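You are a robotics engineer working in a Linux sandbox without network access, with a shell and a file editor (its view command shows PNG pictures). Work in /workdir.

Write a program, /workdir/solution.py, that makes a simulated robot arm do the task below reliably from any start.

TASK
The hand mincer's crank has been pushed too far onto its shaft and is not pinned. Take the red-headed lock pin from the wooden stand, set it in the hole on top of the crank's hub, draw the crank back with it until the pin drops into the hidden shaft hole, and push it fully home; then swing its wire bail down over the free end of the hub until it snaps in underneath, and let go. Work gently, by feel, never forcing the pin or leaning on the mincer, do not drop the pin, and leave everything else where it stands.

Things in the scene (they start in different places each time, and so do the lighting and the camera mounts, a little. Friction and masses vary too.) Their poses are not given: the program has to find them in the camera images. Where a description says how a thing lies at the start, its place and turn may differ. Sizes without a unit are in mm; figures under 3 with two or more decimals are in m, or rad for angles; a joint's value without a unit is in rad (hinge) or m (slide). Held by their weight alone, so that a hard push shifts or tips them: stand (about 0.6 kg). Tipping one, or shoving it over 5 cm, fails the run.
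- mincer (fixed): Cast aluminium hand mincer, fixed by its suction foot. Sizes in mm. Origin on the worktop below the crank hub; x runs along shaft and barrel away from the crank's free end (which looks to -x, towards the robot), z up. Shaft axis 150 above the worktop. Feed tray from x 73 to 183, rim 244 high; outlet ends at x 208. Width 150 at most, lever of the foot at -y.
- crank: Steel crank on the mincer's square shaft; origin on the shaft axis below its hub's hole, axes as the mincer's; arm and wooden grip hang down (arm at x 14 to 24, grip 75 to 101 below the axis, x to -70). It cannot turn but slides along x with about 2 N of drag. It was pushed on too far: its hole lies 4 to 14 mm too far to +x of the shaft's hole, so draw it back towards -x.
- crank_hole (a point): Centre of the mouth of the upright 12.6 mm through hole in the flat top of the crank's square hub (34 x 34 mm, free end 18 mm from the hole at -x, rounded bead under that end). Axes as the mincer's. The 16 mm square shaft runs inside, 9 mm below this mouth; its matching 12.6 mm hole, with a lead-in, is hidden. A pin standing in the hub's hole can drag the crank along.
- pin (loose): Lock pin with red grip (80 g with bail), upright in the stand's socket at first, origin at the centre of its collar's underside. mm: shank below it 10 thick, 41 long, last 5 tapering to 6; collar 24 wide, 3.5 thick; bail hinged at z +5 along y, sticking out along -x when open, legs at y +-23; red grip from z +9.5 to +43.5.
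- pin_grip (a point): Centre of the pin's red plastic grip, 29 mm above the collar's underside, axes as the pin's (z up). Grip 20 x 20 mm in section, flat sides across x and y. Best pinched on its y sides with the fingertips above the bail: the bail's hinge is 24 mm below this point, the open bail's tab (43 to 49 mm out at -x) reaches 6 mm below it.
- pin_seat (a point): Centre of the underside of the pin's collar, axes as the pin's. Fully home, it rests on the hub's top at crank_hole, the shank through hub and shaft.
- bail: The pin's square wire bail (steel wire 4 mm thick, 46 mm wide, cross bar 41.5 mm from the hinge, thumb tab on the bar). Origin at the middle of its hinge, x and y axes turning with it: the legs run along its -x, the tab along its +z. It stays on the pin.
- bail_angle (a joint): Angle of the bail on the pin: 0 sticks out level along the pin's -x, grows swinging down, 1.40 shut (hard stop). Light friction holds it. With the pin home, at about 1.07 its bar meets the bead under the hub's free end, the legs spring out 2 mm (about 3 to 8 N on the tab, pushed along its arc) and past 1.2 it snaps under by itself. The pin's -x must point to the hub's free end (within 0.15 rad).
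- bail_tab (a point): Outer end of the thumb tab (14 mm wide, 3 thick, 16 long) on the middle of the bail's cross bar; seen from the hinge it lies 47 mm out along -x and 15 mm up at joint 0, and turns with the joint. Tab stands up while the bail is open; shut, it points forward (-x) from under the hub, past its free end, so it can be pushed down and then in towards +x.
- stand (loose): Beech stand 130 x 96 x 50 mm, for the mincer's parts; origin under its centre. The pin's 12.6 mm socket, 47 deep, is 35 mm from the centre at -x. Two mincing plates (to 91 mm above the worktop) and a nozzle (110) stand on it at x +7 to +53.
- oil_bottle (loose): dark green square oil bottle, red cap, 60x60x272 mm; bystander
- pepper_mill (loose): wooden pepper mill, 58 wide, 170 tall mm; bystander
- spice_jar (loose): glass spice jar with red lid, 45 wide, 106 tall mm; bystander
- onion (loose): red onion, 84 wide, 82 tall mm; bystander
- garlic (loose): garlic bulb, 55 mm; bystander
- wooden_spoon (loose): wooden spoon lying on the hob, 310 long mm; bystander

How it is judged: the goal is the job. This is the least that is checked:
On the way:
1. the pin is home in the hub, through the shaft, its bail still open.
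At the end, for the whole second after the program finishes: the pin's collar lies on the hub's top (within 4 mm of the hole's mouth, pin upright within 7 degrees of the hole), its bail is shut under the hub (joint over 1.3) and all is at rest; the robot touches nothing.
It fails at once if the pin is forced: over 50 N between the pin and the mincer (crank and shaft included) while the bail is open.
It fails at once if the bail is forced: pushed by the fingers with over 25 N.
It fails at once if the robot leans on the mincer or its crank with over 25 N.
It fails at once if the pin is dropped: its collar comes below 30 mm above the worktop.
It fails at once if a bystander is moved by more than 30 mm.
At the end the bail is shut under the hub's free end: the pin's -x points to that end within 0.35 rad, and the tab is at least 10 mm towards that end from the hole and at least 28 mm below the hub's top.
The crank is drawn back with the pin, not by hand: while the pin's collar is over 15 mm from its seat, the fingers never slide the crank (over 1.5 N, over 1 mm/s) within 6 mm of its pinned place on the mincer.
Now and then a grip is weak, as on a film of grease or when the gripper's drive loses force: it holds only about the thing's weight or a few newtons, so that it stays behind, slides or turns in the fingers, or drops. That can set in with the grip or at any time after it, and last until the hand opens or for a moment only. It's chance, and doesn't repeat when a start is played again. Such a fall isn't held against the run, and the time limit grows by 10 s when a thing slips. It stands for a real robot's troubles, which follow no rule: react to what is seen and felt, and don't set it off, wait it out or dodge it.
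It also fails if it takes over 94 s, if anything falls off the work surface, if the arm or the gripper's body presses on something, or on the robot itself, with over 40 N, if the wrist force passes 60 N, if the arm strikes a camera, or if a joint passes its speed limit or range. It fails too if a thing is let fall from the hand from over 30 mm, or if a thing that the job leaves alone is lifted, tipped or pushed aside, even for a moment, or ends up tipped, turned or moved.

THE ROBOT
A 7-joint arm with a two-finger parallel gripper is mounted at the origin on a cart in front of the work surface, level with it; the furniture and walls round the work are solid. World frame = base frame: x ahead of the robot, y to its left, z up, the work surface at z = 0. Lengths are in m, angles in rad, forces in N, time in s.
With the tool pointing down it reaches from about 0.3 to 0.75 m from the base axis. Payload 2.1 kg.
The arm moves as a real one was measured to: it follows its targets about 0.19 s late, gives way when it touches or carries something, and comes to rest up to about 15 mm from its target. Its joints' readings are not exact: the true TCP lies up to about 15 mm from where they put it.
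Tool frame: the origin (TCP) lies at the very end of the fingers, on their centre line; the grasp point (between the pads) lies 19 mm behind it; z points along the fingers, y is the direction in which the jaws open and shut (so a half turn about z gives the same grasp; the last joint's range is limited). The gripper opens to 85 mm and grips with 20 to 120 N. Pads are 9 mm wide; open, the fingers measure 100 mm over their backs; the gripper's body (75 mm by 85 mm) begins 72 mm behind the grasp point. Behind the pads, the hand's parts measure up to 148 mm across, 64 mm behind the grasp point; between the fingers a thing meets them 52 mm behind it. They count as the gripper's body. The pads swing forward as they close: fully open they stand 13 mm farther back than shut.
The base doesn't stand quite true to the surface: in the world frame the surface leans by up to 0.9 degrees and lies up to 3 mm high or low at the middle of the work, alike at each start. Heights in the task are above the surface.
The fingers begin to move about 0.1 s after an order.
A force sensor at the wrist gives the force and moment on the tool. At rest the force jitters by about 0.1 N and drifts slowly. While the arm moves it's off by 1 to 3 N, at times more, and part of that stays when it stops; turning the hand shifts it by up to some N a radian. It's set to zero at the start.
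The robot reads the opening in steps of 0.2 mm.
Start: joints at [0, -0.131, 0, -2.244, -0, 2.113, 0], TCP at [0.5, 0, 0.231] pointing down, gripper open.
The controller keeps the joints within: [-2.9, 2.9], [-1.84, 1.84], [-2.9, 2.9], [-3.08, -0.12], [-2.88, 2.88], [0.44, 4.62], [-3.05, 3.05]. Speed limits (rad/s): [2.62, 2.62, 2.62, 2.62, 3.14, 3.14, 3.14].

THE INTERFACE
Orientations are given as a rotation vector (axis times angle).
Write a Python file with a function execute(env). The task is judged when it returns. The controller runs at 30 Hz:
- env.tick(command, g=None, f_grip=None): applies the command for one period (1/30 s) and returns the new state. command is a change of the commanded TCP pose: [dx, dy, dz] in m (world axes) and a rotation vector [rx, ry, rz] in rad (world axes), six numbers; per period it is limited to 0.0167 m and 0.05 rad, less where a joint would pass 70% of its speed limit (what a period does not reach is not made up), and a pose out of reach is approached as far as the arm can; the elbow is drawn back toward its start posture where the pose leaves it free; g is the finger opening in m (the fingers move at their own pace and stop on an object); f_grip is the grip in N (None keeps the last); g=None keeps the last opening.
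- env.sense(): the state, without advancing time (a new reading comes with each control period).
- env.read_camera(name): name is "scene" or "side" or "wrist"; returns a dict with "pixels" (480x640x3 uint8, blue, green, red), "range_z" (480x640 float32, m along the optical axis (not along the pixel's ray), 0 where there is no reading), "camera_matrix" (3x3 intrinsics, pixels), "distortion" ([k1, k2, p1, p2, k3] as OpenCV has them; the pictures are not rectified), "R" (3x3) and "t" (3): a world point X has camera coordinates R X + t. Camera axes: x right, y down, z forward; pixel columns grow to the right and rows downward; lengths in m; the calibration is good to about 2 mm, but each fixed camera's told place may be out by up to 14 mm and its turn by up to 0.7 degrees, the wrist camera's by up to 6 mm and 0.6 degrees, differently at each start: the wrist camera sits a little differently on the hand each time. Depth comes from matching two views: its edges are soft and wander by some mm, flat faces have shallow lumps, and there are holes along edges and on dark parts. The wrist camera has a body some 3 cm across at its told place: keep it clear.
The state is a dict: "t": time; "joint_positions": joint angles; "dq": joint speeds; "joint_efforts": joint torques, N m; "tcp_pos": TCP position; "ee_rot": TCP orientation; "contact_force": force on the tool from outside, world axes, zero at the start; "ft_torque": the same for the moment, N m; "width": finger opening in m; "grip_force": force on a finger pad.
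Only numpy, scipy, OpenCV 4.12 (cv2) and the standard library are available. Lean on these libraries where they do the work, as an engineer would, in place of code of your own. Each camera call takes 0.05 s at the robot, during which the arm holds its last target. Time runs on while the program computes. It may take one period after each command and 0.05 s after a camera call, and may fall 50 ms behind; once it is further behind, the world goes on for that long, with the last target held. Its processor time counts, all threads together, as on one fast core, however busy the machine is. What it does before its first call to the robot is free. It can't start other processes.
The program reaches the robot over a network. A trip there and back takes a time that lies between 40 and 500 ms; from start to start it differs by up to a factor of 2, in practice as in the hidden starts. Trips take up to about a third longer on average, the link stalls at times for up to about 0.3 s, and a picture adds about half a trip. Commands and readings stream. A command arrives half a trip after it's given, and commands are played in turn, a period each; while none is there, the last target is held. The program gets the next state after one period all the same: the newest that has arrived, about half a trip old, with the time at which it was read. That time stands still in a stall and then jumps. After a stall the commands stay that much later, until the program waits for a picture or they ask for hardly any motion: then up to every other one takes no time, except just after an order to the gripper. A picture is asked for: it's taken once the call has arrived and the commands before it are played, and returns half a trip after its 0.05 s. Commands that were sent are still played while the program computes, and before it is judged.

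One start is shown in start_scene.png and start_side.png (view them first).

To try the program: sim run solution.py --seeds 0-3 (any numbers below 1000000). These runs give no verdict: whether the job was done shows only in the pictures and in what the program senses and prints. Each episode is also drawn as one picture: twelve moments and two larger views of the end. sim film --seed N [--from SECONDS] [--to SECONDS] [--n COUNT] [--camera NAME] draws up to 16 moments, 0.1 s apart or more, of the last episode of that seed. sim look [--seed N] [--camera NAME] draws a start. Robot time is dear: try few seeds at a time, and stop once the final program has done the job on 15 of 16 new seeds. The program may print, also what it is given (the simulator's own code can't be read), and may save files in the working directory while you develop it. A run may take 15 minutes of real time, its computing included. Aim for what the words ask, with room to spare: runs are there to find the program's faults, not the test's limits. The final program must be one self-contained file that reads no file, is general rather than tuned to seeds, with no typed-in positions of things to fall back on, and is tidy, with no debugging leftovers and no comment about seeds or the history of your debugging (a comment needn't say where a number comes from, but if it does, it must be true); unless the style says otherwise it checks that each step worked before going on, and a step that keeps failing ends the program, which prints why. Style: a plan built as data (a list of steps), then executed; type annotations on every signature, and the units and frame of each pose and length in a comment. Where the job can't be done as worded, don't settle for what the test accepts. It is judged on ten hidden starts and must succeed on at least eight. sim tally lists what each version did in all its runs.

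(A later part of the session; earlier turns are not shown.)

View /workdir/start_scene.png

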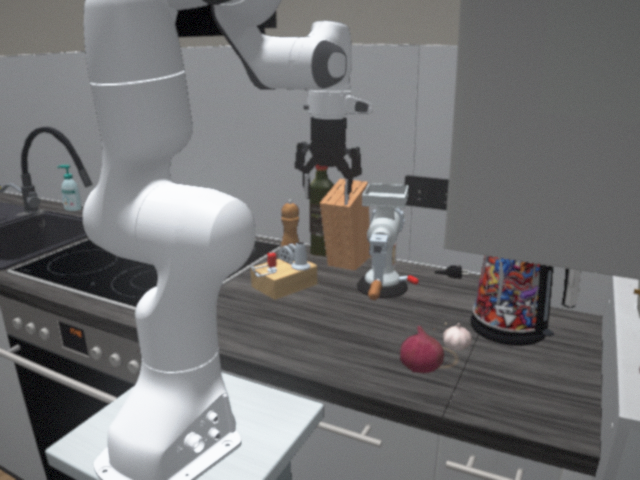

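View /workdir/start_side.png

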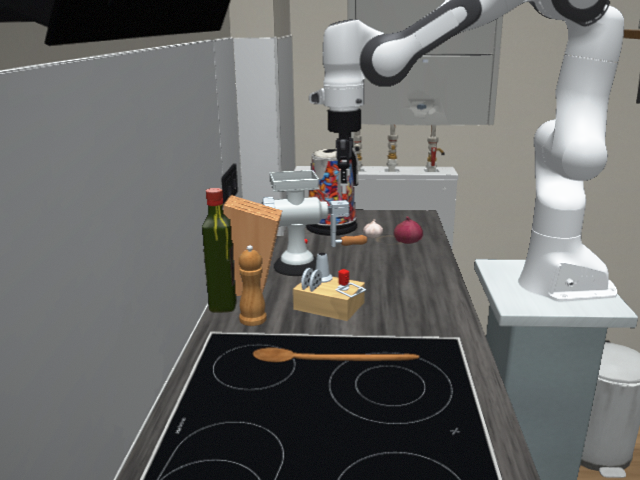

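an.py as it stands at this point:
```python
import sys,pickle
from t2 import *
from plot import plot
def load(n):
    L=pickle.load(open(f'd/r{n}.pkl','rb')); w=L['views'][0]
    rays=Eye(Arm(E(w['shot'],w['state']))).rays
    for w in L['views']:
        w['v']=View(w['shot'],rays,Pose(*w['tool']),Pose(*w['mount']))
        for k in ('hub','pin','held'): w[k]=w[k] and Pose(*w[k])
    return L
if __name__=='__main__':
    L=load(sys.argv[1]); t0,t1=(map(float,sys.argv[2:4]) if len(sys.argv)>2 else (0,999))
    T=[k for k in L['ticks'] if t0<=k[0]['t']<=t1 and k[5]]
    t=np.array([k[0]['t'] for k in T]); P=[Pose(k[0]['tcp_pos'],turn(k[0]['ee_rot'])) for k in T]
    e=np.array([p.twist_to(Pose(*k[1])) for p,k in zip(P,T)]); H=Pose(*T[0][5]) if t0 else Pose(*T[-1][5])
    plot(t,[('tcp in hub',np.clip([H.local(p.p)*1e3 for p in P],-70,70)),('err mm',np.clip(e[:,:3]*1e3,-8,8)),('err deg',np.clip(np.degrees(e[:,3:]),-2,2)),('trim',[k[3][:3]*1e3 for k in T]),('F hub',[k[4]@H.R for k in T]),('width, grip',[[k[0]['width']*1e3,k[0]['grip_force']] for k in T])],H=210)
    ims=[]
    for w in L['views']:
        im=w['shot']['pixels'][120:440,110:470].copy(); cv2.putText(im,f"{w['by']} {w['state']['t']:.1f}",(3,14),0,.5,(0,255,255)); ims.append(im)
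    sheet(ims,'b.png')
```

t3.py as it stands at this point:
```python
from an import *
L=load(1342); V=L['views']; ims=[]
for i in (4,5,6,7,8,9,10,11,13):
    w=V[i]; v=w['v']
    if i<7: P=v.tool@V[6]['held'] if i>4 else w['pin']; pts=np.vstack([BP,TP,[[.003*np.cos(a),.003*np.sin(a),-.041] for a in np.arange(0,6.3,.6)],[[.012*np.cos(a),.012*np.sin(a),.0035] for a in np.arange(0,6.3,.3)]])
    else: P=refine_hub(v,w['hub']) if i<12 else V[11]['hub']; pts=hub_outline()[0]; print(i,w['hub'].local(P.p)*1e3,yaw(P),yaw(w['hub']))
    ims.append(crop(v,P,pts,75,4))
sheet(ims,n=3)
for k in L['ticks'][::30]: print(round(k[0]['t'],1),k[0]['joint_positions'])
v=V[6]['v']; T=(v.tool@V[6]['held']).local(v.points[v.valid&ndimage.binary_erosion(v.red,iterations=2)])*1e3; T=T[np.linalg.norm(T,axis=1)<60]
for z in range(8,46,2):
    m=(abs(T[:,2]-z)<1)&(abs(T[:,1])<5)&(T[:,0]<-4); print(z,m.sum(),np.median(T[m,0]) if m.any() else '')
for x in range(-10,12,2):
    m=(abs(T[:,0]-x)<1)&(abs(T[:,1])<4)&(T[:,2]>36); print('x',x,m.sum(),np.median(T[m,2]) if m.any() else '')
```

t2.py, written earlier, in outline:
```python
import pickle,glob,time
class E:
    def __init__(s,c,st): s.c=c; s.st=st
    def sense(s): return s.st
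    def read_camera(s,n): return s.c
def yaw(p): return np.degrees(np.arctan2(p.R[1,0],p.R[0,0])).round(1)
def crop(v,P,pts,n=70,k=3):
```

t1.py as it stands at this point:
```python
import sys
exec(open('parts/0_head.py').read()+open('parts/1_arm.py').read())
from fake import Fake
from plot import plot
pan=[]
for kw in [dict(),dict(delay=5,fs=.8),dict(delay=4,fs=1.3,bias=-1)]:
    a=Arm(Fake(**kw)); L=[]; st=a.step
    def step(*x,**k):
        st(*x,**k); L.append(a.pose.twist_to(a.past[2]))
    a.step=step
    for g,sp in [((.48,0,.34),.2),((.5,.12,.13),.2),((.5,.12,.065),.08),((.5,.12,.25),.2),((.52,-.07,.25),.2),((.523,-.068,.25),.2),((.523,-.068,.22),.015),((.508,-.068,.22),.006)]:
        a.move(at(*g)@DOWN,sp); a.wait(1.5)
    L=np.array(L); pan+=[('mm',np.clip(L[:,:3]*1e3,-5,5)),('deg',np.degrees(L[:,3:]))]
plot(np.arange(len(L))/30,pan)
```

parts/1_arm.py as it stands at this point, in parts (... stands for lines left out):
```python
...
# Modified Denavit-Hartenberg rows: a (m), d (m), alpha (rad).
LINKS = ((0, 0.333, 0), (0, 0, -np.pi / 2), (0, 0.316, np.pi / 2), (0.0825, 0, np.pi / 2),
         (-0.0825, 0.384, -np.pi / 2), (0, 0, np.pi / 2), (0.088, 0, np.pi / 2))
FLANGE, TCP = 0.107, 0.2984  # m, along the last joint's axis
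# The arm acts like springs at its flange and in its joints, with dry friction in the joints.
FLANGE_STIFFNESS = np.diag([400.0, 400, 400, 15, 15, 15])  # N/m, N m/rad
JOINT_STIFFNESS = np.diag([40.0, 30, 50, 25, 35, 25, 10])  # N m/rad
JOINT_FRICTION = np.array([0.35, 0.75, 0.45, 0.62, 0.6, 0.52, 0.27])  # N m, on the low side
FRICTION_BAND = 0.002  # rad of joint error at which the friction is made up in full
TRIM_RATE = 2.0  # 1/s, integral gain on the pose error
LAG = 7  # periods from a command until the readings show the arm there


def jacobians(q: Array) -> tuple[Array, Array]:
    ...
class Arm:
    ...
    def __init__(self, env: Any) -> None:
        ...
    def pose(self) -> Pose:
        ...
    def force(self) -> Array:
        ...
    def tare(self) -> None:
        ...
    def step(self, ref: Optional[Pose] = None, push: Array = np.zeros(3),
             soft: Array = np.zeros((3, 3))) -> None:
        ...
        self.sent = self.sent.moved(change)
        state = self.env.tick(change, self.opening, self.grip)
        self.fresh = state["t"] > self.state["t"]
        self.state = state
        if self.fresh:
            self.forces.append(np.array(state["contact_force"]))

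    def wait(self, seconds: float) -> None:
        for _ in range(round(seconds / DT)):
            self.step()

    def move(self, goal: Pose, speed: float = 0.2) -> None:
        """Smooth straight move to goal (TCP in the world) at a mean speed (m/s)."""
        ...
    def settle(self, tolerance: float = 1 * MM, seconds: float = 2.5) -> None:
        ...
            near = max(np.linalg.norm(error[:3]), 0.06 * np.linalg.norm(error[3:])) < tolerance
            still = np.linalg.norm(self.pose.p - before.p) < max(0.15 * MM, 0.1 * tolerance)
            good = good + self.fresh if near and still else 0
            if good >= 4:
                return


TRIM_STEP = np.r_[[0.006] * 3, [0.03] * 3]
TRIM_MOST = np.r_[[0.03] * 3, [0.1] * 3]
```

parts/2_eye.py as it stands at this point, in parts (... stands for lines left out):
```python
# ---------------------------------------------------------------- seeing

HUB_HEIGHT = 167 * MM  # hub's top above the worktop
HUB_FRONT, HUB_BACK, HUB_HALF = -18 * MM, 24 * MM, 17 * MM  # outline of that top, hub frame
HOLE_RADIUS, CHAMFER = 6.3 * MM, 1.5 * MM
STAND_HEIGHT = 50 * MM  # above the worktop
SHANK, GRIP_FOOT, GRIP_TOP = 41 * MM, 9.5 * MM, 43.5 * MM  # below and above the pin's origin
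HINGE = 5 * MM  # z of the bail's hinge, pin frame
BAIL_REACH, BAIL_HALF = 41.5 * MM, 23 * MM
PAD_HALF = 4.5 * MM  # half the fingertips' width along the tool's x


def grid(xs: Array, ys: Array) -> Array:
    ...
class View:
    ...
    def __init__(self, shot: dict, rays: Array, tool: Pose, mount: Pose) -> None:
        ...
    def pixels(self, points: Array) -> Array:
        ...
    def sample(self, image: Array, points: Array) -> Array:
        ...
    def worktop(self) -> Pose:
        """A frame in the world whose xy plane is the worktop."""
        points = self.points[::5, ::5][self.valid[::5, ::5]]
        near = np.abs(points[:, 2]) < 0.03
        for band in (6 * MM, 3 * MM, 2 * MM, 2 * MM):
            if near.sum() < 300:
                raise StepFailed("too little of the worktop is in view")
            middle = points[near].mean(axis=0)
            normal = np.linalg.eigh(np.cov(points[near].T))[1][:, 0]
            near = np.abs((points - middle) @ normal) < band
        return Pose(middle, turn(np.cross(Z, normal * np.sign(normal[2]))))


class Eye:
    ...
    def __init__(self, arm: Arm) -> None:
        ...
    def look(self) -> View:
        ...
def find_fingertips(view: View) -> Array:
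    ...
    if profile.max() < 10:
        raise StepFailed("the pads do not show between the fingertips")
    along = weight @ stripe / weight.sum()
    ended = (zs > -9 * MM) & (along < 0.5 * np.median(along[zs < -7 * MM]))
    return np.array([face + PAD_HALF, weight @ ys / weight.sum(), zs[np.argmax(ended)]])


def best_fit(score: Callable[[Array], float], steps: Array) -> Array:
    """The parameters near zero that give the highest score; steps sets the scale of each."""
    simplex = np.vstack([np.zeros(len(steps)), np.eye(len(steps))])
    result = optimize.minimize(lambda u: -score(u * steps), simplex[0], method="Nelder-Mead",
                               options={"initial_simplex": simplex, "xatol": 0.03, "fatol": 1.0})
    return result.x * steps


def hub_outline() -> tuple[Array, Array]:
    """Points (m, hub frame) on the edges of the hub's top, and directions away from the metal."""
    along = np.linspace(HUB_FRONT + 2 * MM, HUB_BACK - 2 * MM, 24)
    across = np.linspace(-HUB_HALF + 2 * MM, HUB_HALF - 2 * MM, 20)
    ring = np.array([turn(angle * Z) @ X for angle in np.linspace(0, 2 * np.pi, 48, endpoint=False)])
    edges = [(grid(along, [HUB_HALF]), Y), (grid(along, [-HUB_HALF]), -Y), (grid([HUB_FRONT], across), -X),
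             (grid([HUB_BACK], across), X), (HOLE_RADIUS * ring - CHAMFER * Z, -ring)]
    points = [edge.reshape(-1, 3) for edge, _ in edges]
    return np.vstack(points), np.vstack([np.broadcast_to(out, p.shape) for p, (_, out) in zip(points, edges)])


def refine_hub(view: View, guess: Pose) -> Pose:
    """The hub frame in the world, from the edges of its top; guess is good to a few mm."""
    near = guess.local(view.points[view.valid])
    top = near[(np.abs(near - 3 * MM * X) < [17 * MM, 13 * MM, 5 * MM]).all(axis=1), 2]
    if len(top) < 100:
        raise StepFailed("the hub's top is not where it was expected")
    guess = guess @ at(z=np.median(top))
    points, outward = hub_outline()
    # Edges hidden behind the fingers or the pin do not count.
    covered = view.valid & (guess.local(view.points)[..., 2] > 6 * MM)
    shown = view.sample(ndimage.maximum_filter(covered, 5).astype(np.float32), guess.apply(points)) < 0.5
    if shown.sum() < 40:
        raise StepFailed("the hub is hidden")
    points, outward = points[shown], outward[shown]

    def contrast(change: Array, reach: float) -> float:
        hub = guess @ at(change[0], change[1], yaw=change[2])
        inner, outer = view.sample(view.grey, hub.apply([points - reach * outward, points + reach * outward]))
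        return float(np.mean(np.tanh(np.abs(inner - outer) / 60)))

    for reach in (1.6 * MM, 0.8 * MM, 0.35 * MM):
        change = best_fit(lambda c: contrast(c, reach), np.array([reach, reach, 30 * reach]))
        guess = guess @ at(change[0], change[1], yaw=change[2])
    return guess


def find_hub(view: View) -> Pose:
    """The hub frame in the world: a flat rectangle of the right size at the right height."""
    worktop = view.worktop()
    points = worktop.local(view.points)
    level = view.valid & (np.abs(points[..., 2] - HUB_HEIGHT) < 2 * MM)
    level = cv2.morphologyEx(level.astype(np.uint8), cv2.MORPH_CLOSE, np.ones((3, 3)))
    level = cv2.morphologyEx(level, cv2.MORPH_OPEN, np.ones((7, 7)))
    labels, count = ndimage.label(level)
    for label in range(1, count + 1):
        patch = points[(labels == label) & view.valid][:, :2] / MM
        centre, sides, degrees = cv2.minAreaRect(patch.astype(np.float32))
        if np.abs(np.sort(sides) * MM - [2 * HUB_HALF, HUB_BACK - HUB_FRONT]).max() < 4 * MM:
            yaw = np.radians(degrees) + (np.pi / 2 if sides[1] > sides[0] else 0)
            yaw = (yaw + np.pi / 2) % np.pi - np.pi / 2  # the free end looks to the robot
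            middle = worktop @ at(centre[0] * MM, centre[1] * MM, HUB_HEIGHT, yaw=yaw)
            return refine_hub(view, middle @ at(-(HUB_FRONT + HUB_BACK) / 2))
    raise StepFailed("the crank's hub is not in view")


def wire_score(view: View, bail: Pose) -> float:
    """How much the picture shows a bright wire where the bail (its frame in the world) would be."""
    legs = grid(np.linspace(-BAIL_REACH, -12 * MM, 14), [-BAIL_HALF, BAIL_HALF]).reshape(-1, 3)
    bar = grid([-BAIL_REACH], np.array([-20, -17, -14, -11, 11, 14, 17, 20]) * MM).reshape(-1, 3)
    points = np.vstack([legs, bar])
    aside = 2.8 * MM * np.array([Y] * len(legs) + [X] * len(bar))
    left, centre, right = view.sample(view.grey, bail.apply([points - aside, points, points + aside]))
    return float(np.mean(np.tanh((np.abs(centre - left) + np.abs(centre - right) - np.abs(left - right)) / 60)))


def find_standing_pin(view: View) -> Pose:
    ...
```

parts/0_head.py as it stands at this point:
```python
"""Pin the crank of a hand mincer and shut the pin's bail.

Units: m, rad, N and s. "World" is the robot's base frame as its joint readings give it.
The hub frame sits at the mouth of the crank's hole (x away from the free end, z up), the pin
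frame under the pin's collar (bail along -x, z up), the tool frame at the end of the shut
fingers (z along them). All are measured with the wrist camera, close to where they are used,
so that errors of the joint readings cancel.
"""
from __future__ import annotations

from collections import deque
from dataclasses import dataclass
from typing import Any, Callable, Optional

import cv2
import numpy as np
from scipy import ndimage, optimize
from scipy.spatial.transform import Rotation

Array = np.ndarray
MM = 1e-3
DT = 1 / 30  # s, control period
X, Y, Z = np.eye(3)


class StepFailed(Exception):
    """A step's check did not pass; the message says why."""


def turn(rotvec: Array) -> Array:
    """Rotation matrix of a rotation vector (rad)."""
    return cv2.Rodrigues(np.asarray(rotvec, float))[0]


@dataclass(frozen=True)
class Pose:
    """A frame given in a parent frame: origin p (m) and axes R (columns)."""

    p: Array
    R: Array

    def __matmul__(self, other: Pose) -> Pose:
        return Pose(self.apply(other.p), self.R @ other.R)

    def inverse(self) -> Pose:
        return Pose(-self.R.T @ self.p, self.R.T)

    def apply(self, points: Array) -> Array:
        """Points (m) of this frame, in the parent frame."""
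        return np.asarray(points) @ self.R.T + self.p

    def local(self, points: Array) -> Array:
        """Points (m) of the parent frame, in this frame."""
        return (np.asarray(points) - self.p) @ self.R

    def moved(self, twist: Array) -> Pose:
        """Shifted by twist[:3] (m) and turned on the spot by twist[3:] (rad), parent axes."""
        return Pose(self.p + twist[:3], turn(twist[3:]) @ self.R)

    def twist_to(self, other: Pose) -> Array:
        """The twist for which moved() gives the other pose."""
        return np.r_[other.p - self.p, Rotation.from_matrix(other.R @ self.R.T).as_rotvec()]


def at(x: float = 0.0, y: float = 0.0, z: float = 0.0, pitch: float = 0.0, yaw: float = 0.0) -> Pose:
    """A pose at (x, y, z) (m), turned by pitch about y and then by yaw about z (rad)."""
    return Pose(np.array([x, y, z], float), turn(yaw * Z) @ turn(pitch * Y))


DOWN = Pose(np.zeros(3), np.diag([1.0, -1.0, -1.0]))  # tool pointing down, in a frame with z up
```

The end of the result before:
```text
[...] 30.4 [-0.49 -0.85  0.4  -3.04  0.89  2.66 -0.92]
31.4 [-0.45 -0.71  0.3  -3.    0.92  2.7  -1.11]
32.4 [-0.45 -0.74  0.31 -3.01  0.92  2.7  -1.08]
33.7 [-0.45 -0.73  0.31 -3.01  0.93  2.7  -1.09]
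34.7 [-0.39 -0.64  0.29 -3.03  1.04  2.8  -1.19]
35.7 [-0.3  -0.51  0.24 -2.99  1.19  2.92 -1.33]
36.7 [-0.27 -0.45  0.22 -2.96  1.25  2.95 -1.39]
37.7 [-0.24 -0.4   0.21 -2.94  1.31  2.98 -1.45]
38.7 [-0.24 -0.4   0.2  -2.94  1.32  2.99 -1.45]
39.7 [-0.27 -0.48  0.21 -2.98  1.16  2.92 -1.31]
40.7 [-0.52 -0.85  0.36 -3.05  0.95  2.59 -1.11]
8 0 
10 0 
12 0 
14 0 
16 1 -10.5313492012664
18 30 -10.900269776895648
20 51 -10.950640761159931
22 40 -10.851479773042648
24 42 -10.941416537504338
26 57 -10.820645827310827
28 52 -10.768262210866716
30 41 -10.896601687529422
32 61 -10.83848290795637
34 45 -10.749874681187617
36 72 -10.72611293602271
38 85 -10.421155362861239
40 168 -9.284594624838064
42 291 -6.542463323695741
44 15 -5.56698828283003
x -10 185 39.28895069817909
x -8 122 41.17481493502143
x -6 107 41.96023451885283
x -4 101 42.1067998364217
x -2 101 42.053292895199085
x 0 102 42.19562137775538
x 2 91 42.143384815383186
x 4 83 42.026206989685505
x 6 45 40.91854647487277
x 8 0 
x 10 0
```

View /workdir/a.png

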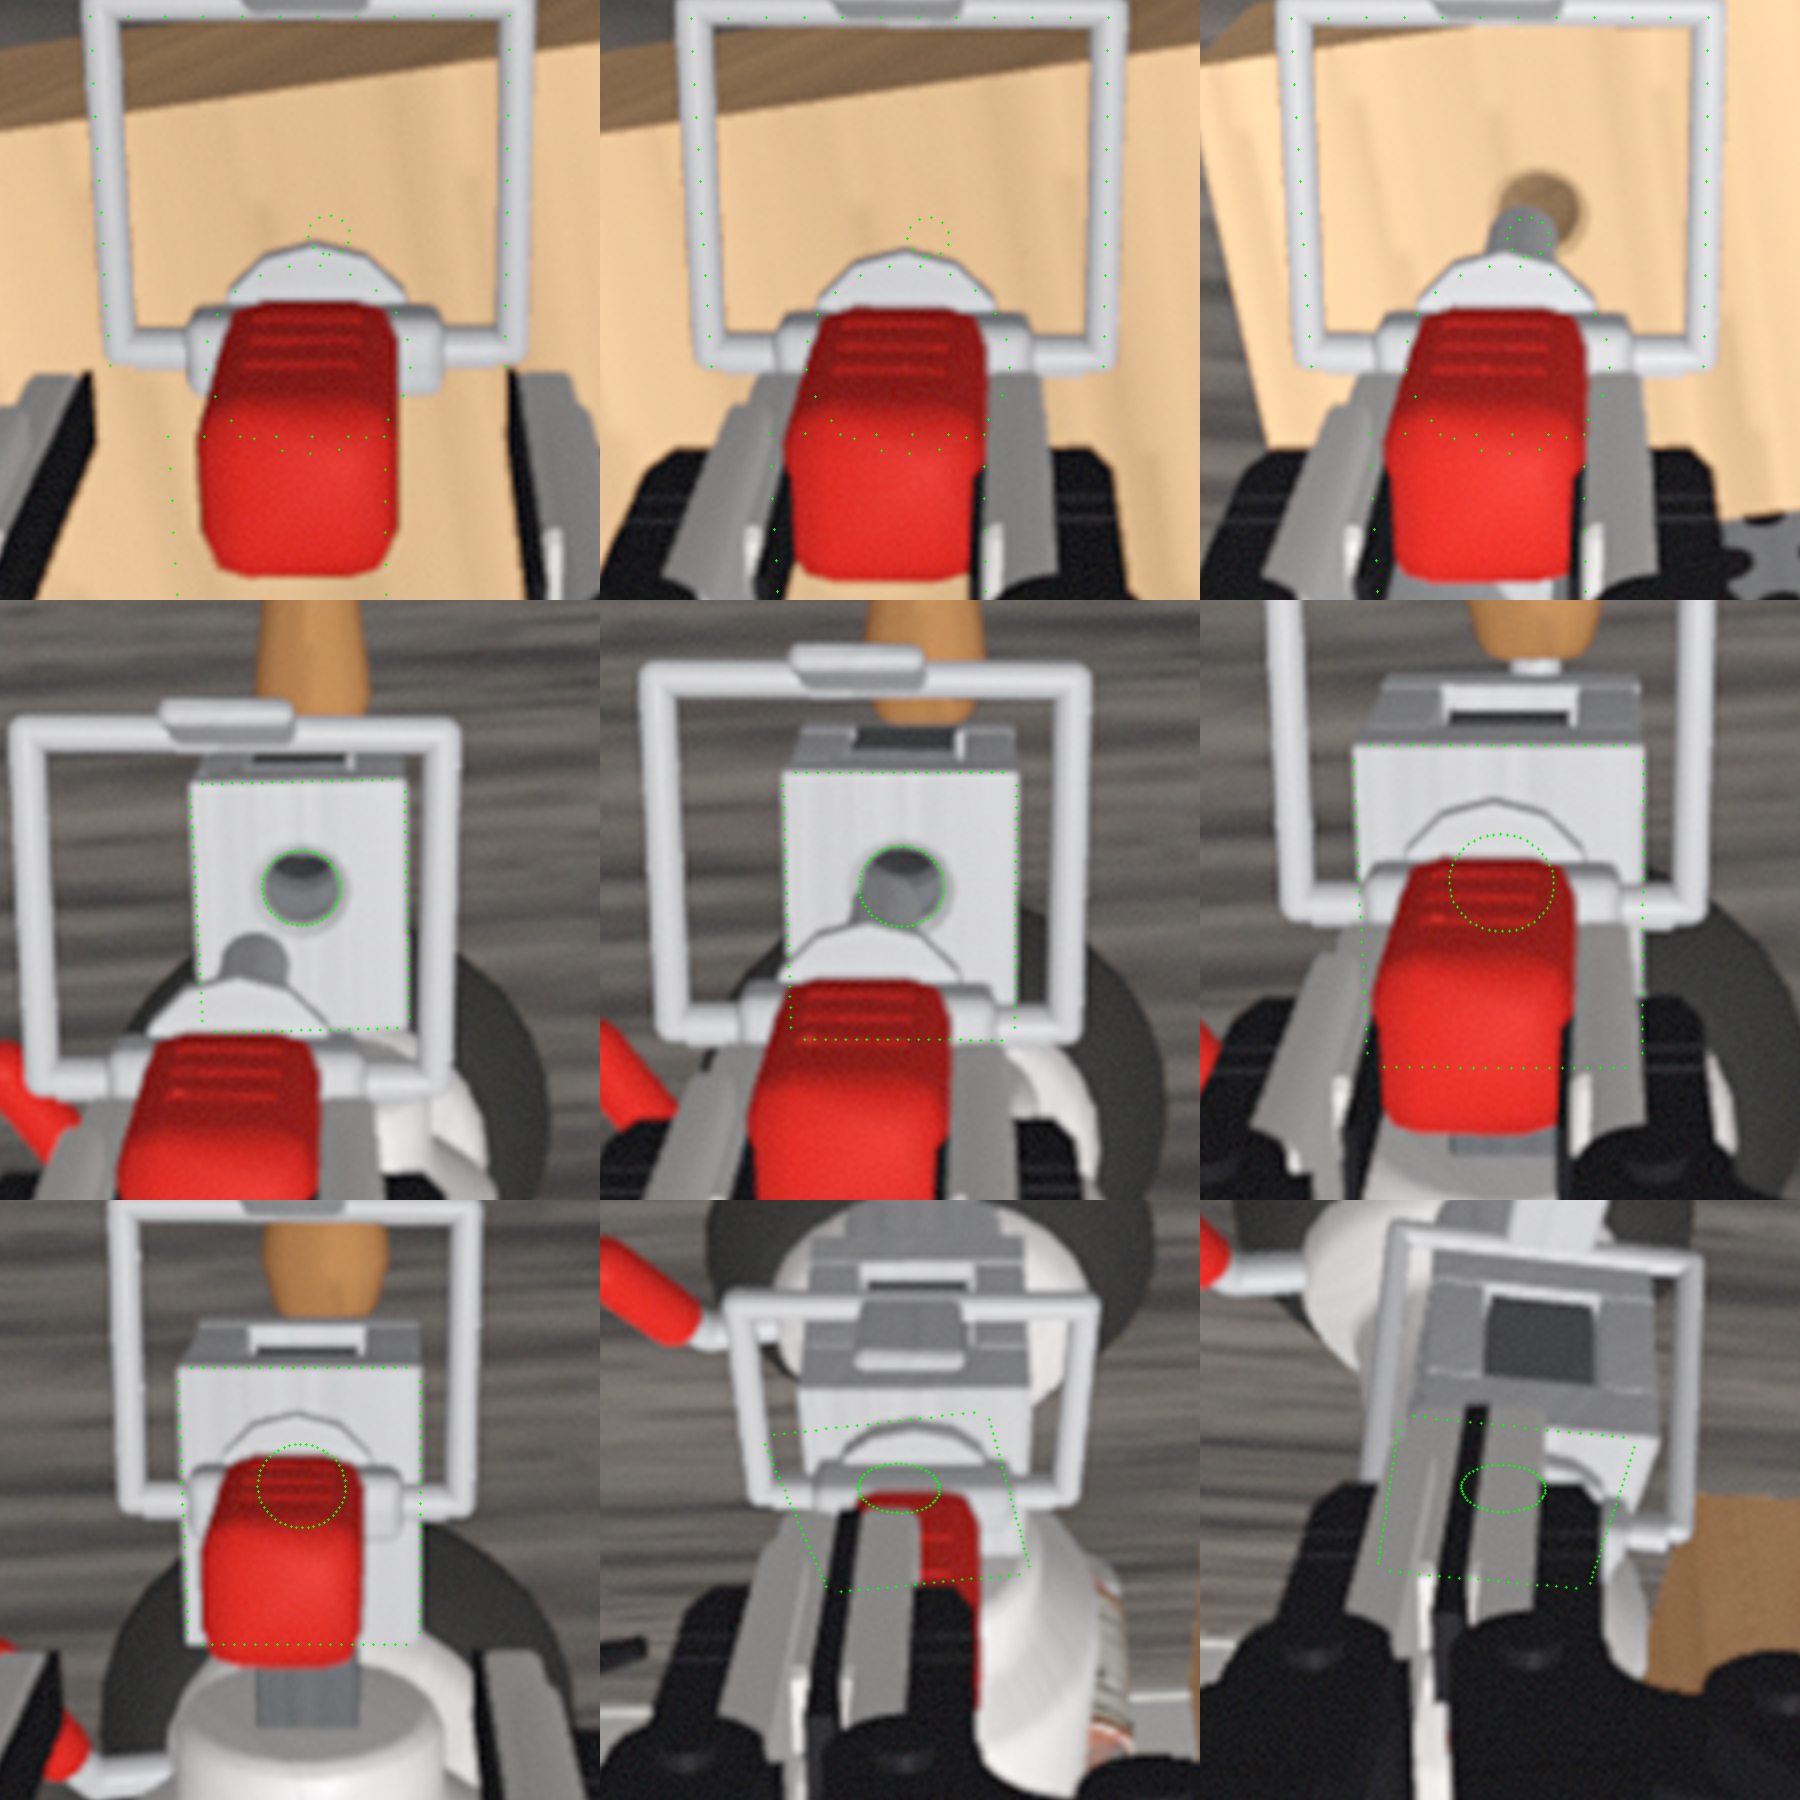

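```bash
cd /workdir; python3 - <<'E'
p='parts/1_arm.py'; s=open(p).read()
s=s.replace("[0.35, 0.75, 0.45, 0.62, 0.6, 0.52, 0.27]","[0.22, 0.75, 0.28, 0.62, 0.5, 0.52, 0.25]")
s=s.replace("""TRIM_STEP = np.r_[[0.006] * 3, [0.03] * 3]
TRIM_MOST = np.r_[[0.03] * 3, [0.1] * 3]
""","")
s=s.replace("LAG = 7","""TRIM_STEP = np.repeat([0.006, 0.03], 3)  # m, rad: largest error that is integrated
TRIM_MOST = np.repeat([0.03, 0.1], 3)  # m, rad
LAG = 7""")
s=s.replace('''    def wait(self''','''    def relax(self, trim: Array) -> None:
        """Stop pressing: stay where the tool is, with a trim (m, rad) from before the contact."""
        self.ref, self.trim = Pose(self.pose.p, self.ref.R), trim.copy()
        self.past.extend([self.ref] * len(self.past))
        for _ in range(LAG):
            self.step(soft=np.eye(3))

    def wait(self''')
open(p,'w').write(s)
p='parts/2_eye.py'; s=open(p).read()
a=s.index('def refine_hub'); b=s.index('def find_hub')
s=s[:a]+'''def refine_hub(view: View, guess: Pose) -> Pose:
    """The hub frame in the world, from the edges of its top; guess is good to about 10 mm."""
    worktop = view.worktop()
    rough = worktop.inverse() @ guess
    hub = worktop @ at(*rough.p[:2], HUB_HEIGHT, yaw=rough.yaw)
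    near = hub.local(view.points)
    height = near[..., 2]
    level = view.valid & (np.abs(height) < 2 * MM) & (np.hypot(near[..., 0], near[..., 1]) < 0.04)
    if level.sum() < 300:
        raise StepFailed("the hub's top is not where it was expected")
    hub = hub @ at(z=np.median(height[level]))
    covered = view.valid & (height > 2.5 * MM)  # by the fingers or the pin
    points, outward = hub_outline()

    # First the outline in depth: level ground inside it, none outside.
    rim = points[:, 2] == 0
    inside, outside = points[rim] - 2.5 * MM * outward[rim], points[rim] + 2.5 * MM * outward[rim]
    vote = level.astype(np.float32) - (view.valid & (height < -4 * MM))
    shifts = grid(*[np.arange(-12, 13, 1.5) * MM] * 2).reshape(-1, 1, 3)
    votes = view.sample(vote, hub.apply(inside + shifts)) - view.sample(vote, hub.apply(outside + shifts))
    hub = hub @ at(*shifts[np.argmax(votes.sum(axis=1)), 0])

    # Then the sharper edges in the picture.
    shown = view.sample(cv2.dilate(covered.astype(np.float32), np.ones((5, 5))), hub.apply(points)) < 0.5
    if shown.sum() < 35:
        raise StepFailed("the hub is hidden")
    points, outward = points[shown], outward[shown]

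    def contrast(pose: Pose, reach: float) -> float:
        inner, outer = view.sample(view.grey, pose.apply([points - reach * outward, points + reach * outward]))
        return float(np.mean(np.tanh(np.abs(inner - outer) / 60)))

    for reach in (1.2 * MM, 0.7 * MM, 0.35 * MM):
        hub = best_fit(lambda pose: contrast(pose, reach), hub, reach)
    return hub


'''+s[b:]
a=s.index('def best_fit'); b=s.index('def hub_outline')
s=s[:a]+'''def best_fit(score: Callable[[Pose], float], guess: Pose, step: float) -> Pose:
    """The pose with the highest score near guess, within its xy plane; step (m) sets the scale."""
    def pose(u: Array) -> Pose:
        return guess @ at(step * u[0], step * u[1], yaw=30 * step * u[2])

    simplex = np.vstack([np.zeros(3), np.eye(3)])
    return pose(optimize.minimize(lambda u: -score(pose(u)), simplex[0], method="Nelder-Mead",
                                  options={"initial_simplex": simplex, "xatol": 0.05, "fatol": 1.0}).x)


'''+s[b:]
a=s.index('def wire_score')
s=s[:a]+'''def bail_frame(angle: float) -> Pose:
    """The bail in the pin frame at a joint angle (rad)."""
    return at(z=HINGE, pitch=-angle)


def wire_score(view: View, bail: Pose) -> float:
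    """How much the picture shows a wire where the bail (its frame in the world) would be, 0 to 1."""
    legs = grid(np.linspace(-BAIL_REACH, -12 * MM, 14), [-BAIL_HALF, BAIL_HALF]).reshape(-1, 3)
    bar = grid([-BAIL_REACH], np.array([-20, -17, -14, -11, 11, 14, 17, 20]) * MM).reshape(-1, 3)
    points = np.vstack([legs, bar])
    aside = 2.8 * MM * np.array([Y] * len(legs) + [X] * len(bar))
    left, centre, right = view.sample(view.grey, bail.apply([points - aside, points, points + aside]))
    return float(np.mean(np.tanh((np.abs(centre - left) + np.abs(centre - right) - np.abs(left - right)) / 60)))


def fit_grip(view: View, guess: Pose) -> Optional[Pose]:
    """The pin frame in the world, fitted to the red grip within the xz plane of guess.

    None if the grip is not there.
    """
    points = guess.local(view.points[view.valid & (cv2.erode(view.red.astype(np.uint8), np.ones((5, 5))) > 0)])
    points = points[(np.abs(points - GRIP_MIDDLE * Z) < [0.035, 5 * MM, 0.045]).all(axis=1)]
    if len(points) < 100:
        return None
    points = points[::len(points) // 300 + 1]

    def pose(u: Array) -> Pose:
        return at(u[0] * MM, 0, GRIP_MIDDLE + u[1] * MM, pitch=u[2] * 0.05) @ at(z=-GRIP_MIDDLE)

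    def gaps(u: Array) -> Array:
        """Distances (mm) of the points from the grip's rounded section."""
        past = np.abs(pose(u).local(points) - GRIP_MIDDLE * Z)[:, ::2] - [GRIP_HALF, GRIP_TOP - GRIP_MIDDLE] + GRIP_ROUND
        return (np.linalg.norm(np.maximum(past, 0), axis=1) + np.minimum(past.max(axis=1), 0) - GRIP_ROUND) / MM

    x, z = points[:, 0].mean() + 0.6 * GRIP_HALF, np.percentile(points[:, 2], 90) - GRIP_TOP
    for start in ([0, 0, 0], [x / MM, z / MM, 0], [x / MM, z / MM, 8], [x / MM, z / MM, -8]):
        fit = optimize.least_squares(gaps, np.array(start) + 0.01, loss="soft_l1", f_scale=0.3, max_nfev=25, xtol=1e-3)
        if np.percentile(np.abs(fit.fun), 80) < 0.6:
            return guess @ pose(fit.x)
    return None


def find_standing_pin(view: View) -> Pose:
    """The frame, in the world, of the pin standing in the stand's socket."""
    worktop = view.worktop()
    points = worktop.local(view.points)
    height = points[..., 2] - STAND_HEIGHT
    labels, count = ndimage.label(ndimage.binary_closing(view.red & view.valid & (np.abs(height - GRIP_TOP) < 5 * MM)))
    wood = points[view.valid & (np.abs(height) < 2 * MM)][:, :2]
    for label in range(1, count + 1):
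        patch = points[(labels == label) & view.valid][:, :2] / MM
        if len(patch) < 40:
            continue
        centre, sides, _ = cv2.minAreaRect(patch.astype(np.float32))
        centre = np.array(centre) * MM
        if 13 < min(sides) and max(sides) < 26 and np.sum(np.linalg.norm(wood - centre, axis=1) < 0.03) > len(patch):
            poses = [worktop @ at(*centre, STAND_HEIGHT + HINGE, yaw=yaw) for yaw in np.arange(-np.pi, np.pi, 0.04)]
            bail = max(poses, key=lambda pose: wire_score(view, pose))
            return best_fit(lambda pose: wire_score(view, pose), bail, MM) @ at(z=-HINGE)
    raise StepFailed("the pin is not in view in its stand")


'''
s=s.replace("SHANK, GRIP_FOOT, GRIP_TOP = 41 * MM, 9.5 * MM, 43.5 * MM  # below and above the pin's origin","""SHANK = 41 * MM  # length below the pin's origin
GRIP_MIDDLE, GRIP_TOP = 26.5 * MM, 43.5 * MM  # z, pin frame
GRIP_HALF, GRIP_ROUND = 10 * MM, 4.5 * MM  # half its thickness; radius of its edges""")
open(p,'w').write(s)
p='parts/0_head.py'; s=open(p).read()
s=s.replace('''    def inverse(''','''    @property
    def yaw(self) -> float:
        """Heading (rad) of this frame's x axis in the parent's xy plane."""
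        return float(np.arctan2(self.R[1, 0], self.R[0, 0]))

    def inverse(''')
open(p,'w').write(s)
E
cat > t3.py <<'E'
from an import *
L=load(1342); V=L['views']; ims=[]
for i,w in enumerate(V):
    v=w['v']
    if i>=2:
        g=w['pin'] if i<5 else v.tool@V[6]['held'] if i<10 else w['hub']
        t=time.process_time(); P=fit_grip(v,g); print(i,'grip',P and (g.inverse()@P).p*1e3,P and np.degrees(at().twist_to(g.inverse()@P)[4]),time.process_time()-t)
    if i>=7:
        t=time.process_time()
        try: P=refine_hub(v,w['hub'] if i<12 else V[11]['hub'])
        except StepFailed as e: print(e); continue
        pts=hub_outline()[0]; print(i,w['hub'].local(P.p)*1e3,yaw(P),yaw(w['hub']),time.process_time()-t)
        ims.append(crop(v,P,pts,50,4))
sheet(ims,n=4)
E
OMP_NUM_THREADS=1 python3 t3.py
```

View /workdir/a.png

```text
2 grip None None 0.05833758099999997
3 grip None None 0.049716360999999765
4 grip None None 0.05213157699999993
5 grip None None 0.047276807000000254
6 grip None None 0.051108368000000404
7 grip [-1.69 -0.   -1.57] 1.6910414679949597 0.021154681999999703
7 [-2.86  3.67 -0.34] -1.4 -2.5 0.062210490999999646
8 grip [-1.54  0.   -1.54] 1.539124949577078 0.02017110500000019
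8 [-0.15  0.69  0.18] -1.5 -1.3 0.07135049700000007
9 grip None None 0.050693783000000714
9 [-0.86  1.59 -0.04] -1.6 -1.5 0.06402792599999962
10 grip None None 0.05084117300000024
10 [-0.56  0.34 -0.01] -1.4 -1.5 0.05531934300000074
11 grip None None 0.001304398000000262
11 [-1.76  3.4   0.86] -2.3 -1.5 0.06422594799999981
12 grip None None 0.0010403600000001845
12 [-7.37  3.86 -2.6 ] -1.7 8.7 0.07365107700000006
13 grip None None 0.0011618209999992857
the hub is hidden
```

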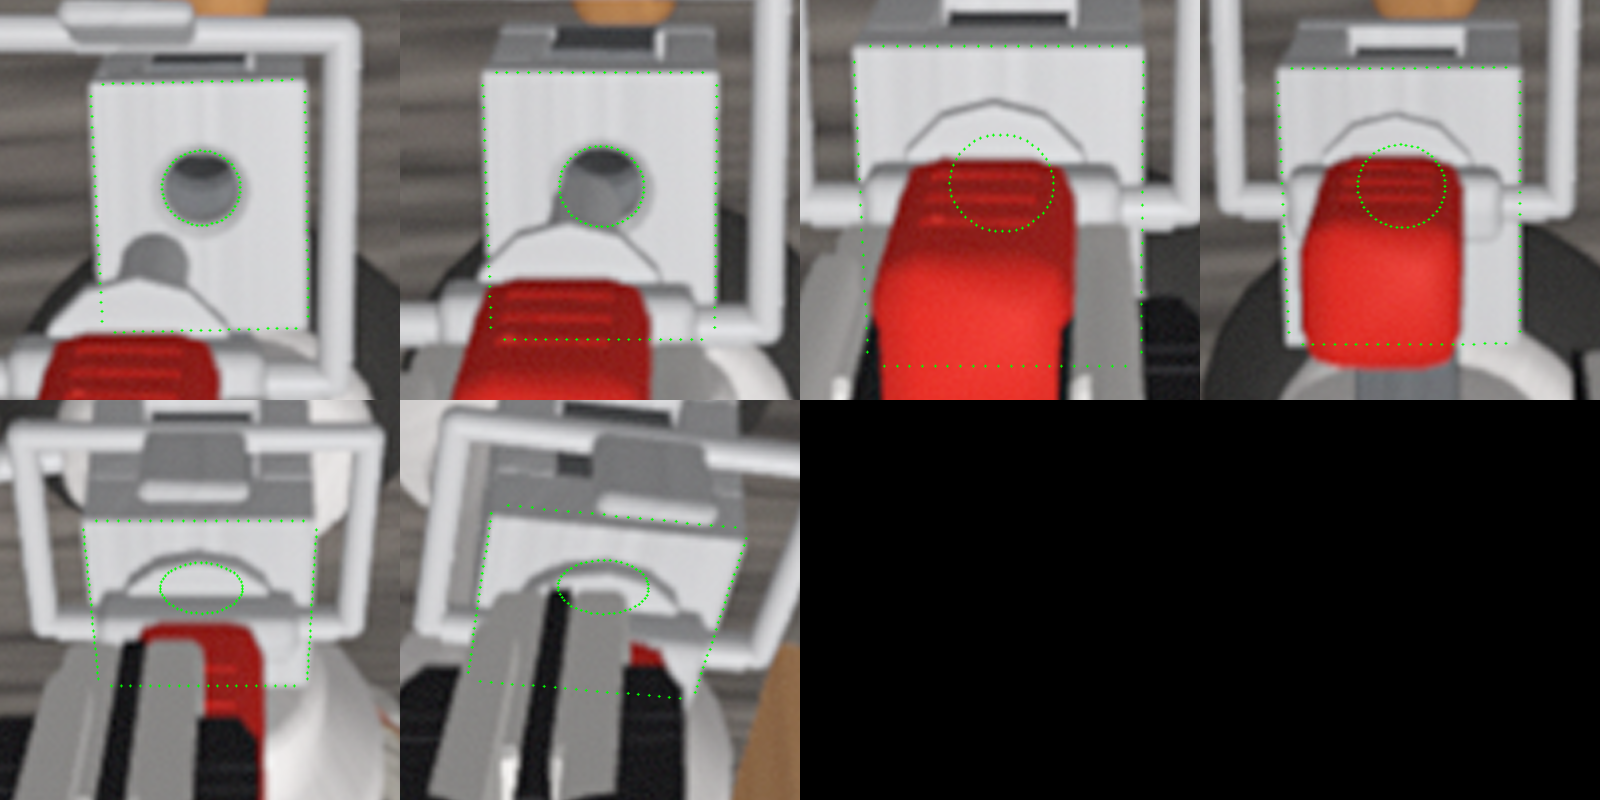

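```bash
cd /workdir; cat > t4.py <<'E'
from an import *
L=load(1342); V=L['views']; ims=[]
for i in (3,4,6,8,9,10):
    w=V[i]; v=w['v']; g=find_standing_pin(v) if i<5 else v.tool@V[6]['held'] if i<9 else refine_hub(v,w['hub'])
    im=np.full((900,300*2,3),255,np.uint8)
    f=lambda x,z:(int(450+x*9),int(450-z*9))
    for k in range(-50,50,5): cv2.line(im,f(k,-50),f(k,50),(230,)*3 if k else (0,0,0)); cv2.line(im,f(-50,k),f(50,k),(230,)*3 if k else (0,0,0))
    cv2.rectangle(im,f(-10,9.5),f(10,43.5),(0,200,0))
    r=cv2.erode(v.red.astype(np.uint8),np.ones((5,5)))>0
    for m,c in ((~r,(200,100,0)),(r,(0,0,255))):
        T=g.local(v.points[v.valid&m])*1e3; T=T[(abs(T[:,1])<4)&(abs(T[:,0])<55)]
        for x,y,z in T: cv2.circle(im,f(x,z),1,c,-1)
    ims.append(im)
sheet(ims,n=3)
E
python3 t4.py
```

View /workdir/a.png

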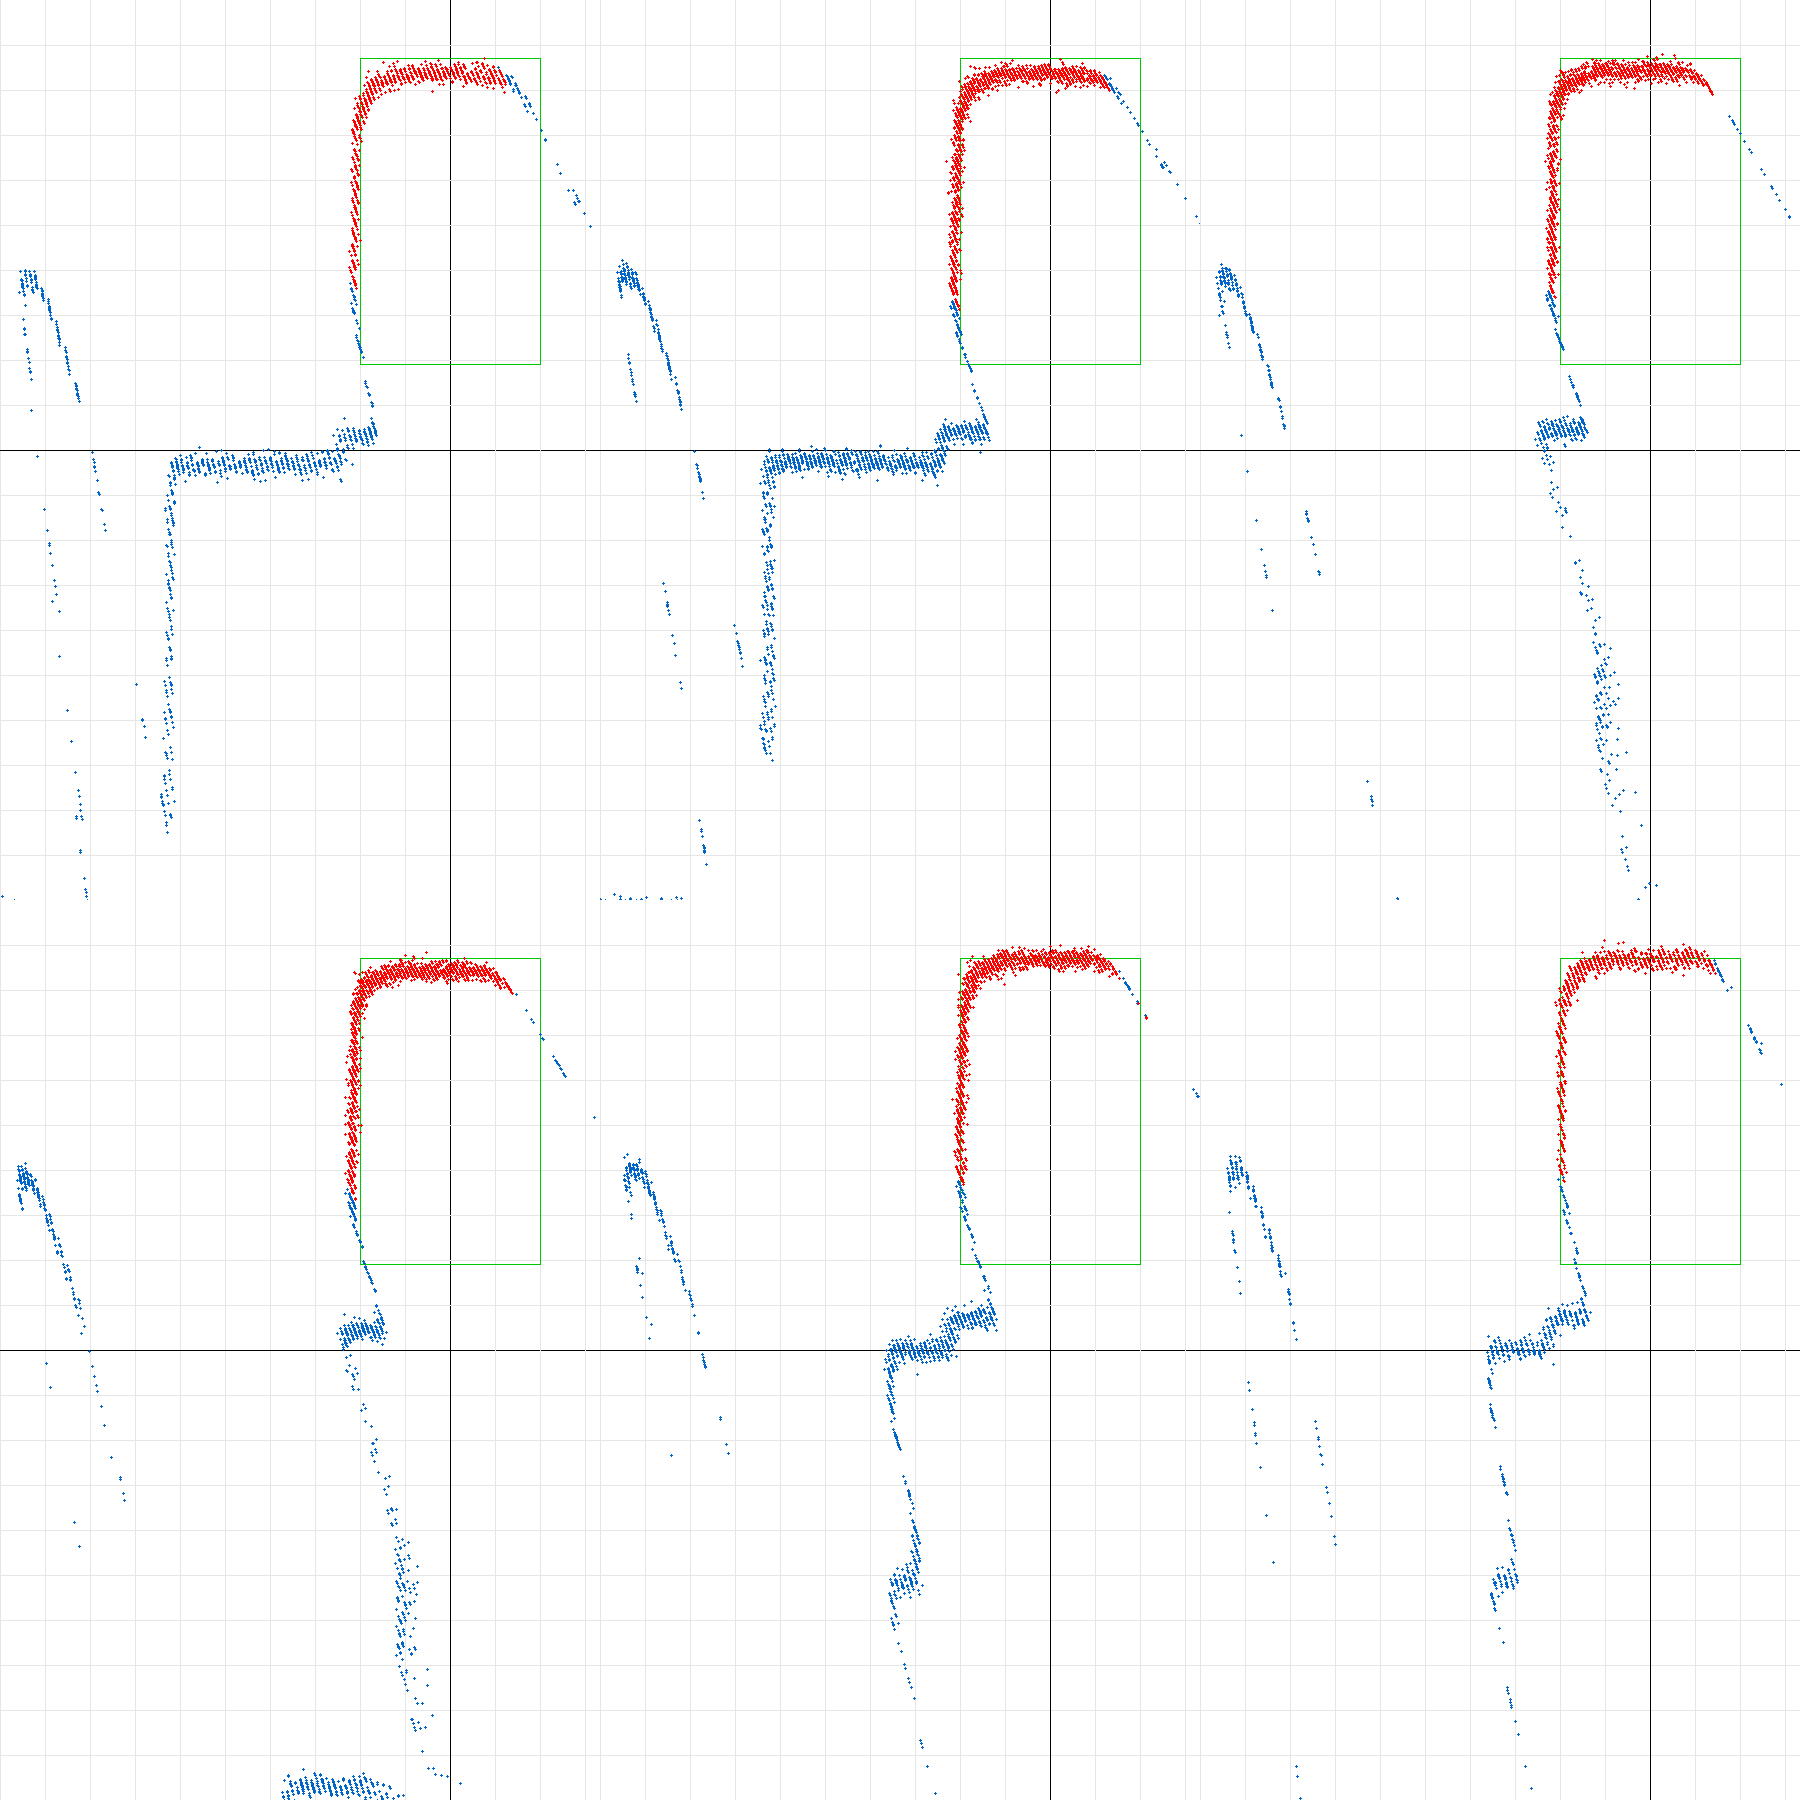

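```bash
cd /workdir; python3 - <<'E'
p='parts/2_eye.py'; s=open(p).read()
s=s.replace('''        points = self.points[::5, ::5][self.valid[::5, ::5]]
        near = np.abs(points[:, 2]) < 0.03
        for band in (6 * MM, 3 * MM, 2 * MM, 2 * MM):
            if near.sum() < 300:
                raise StepFailed("too little of the worktop is in view")
''','''        low = self.valid[::5, ::5] & (np.abs(self.points[::5, ::5, 2]) < 0.03)
        if low.sum() < 1000:
            raise StepFailed("too little of the worktop is in view")
        points, grey = self.points[::5, ::5][low], self.grey[::5, ::5][low]
        points = points[grey > 0.55 * np.percentile(grey, 75)]  # not the black hob, which stands proud
        near = np.ones(len(points), bool)
        for band in np.array([8, 4, 3, 2, 2, 2, 2]) * MM:
''')
s=s.replace("< 0.6:\n","< 1.0:\n").replace("f_scale=0.3","f_scale=0.5")
s=s.replace('''    wood = points[view.valid & (np.abs(height) < 2 * MM)][:, :2]
''','''    wood = points[view.valid & (np.abs(height) < 3 * MM)]
''')
s=s.replace('''        if 13 < min(sides) and max(sides) < 26 and np.sum(np.linalg.norm(wood - centre, axis=1) < 0.03) > len(patch):
            poses = [worktop @ at(*centre, STAND_HEIGHT + HINGE, yaw=yaw) for''','''        around = wood[np.linalg.norm(wood[:, :2] - centre, axis=1) < 0.03, 2]
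        if 13 < min(sides) and max(sides) < 26 and len(around) > len(patch):
            poses = [worktop @ at(*centre, np.median(around) + HINGE, yaw=yaw) for''')
open(p,'w').write(s)
E
cat > t3.py <<'E'
from an import *
import t2
L=load(1342); V=L['views']; ims=[]
for i,w in enumerate(V[:11]):
    v=w['v']; W=v.worktop(); o=[i,np.degrees(W.R[:2,2]),(W.local([.5,.1,0])[2]*1e3).round(1)]
    if i>=2:
        g=find_standing_pin(v) if i<5 else v.tool@V[6]['held'] if i<9 else refine_hub(v,w['hub'])
        for r in (4.5,5.5,6.5):
            t2.GRIP_ROUND=r*1e-3; P=fit_grip(v,g); o+=[(g.local(P.apply(.0265*Z))-.0265*Z)[::2]*1e3,np.degrees(at().twist_to(g.inverse()@P)[4]).round(1)]
    print(*o)
E
OMP_NUM_THREADS=1 python3 t3.py
```

```text
0 [-1.99  1.12] -5.3
1 [-1.99  1.12] -3.1
2 [-2.17  0.57] -6.3 [-0.96 -0.25] 2.0 [-1.01 -0.17] 1.4 [-1.05 -0.06] 0.6
3 [-2.18  0.5 ] -6.2 [-0.78 -0.14] 1.7 [-0.82 -0.07] 1.2 [-0.87  0.03] 0.7
4 [-2.18  0.44] -5.9 [-0.88 -0.27] 1.5 [-0.92 -0.18] 1.0 [-0.96 -0.05] 0.3
5 [-2.18  0.44] -5.9 [-0.72 -1.65] 1.1 [-0.76 -1.55] 0.5 [-0.8  -1.42] -0.2
6 [-2.18  0.51] -6.3 [-0.85 -1.46] 1.4 [-0.89 -1.36] 1.0 [-0.93 -1.23] 0.3
7 [-1.88  1.14] -2.4 [-0.9  -1.58] 1.7 [-0.94 -1.49] 1.3 [-0.99 -1.37] 0.8
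8 [-1.88  1.14] -2.5 [-0.82 -1.56] 1.5 [-0.87 -1.47] 1.1 [-0.91 -1.34] 0.5
9 [-1.88  1.11] -2.4 [ 0.13 -0.24] 2.2 [ 0.1  -0.15] 1.7 [ 0.07 -0.02] 1.1
10 [-1.86  1.15] -2.4 [ 0.29 -0.17] 0.7 [ 0.24 -0.09] 0.2 [0.2  0.04] -0.3
```

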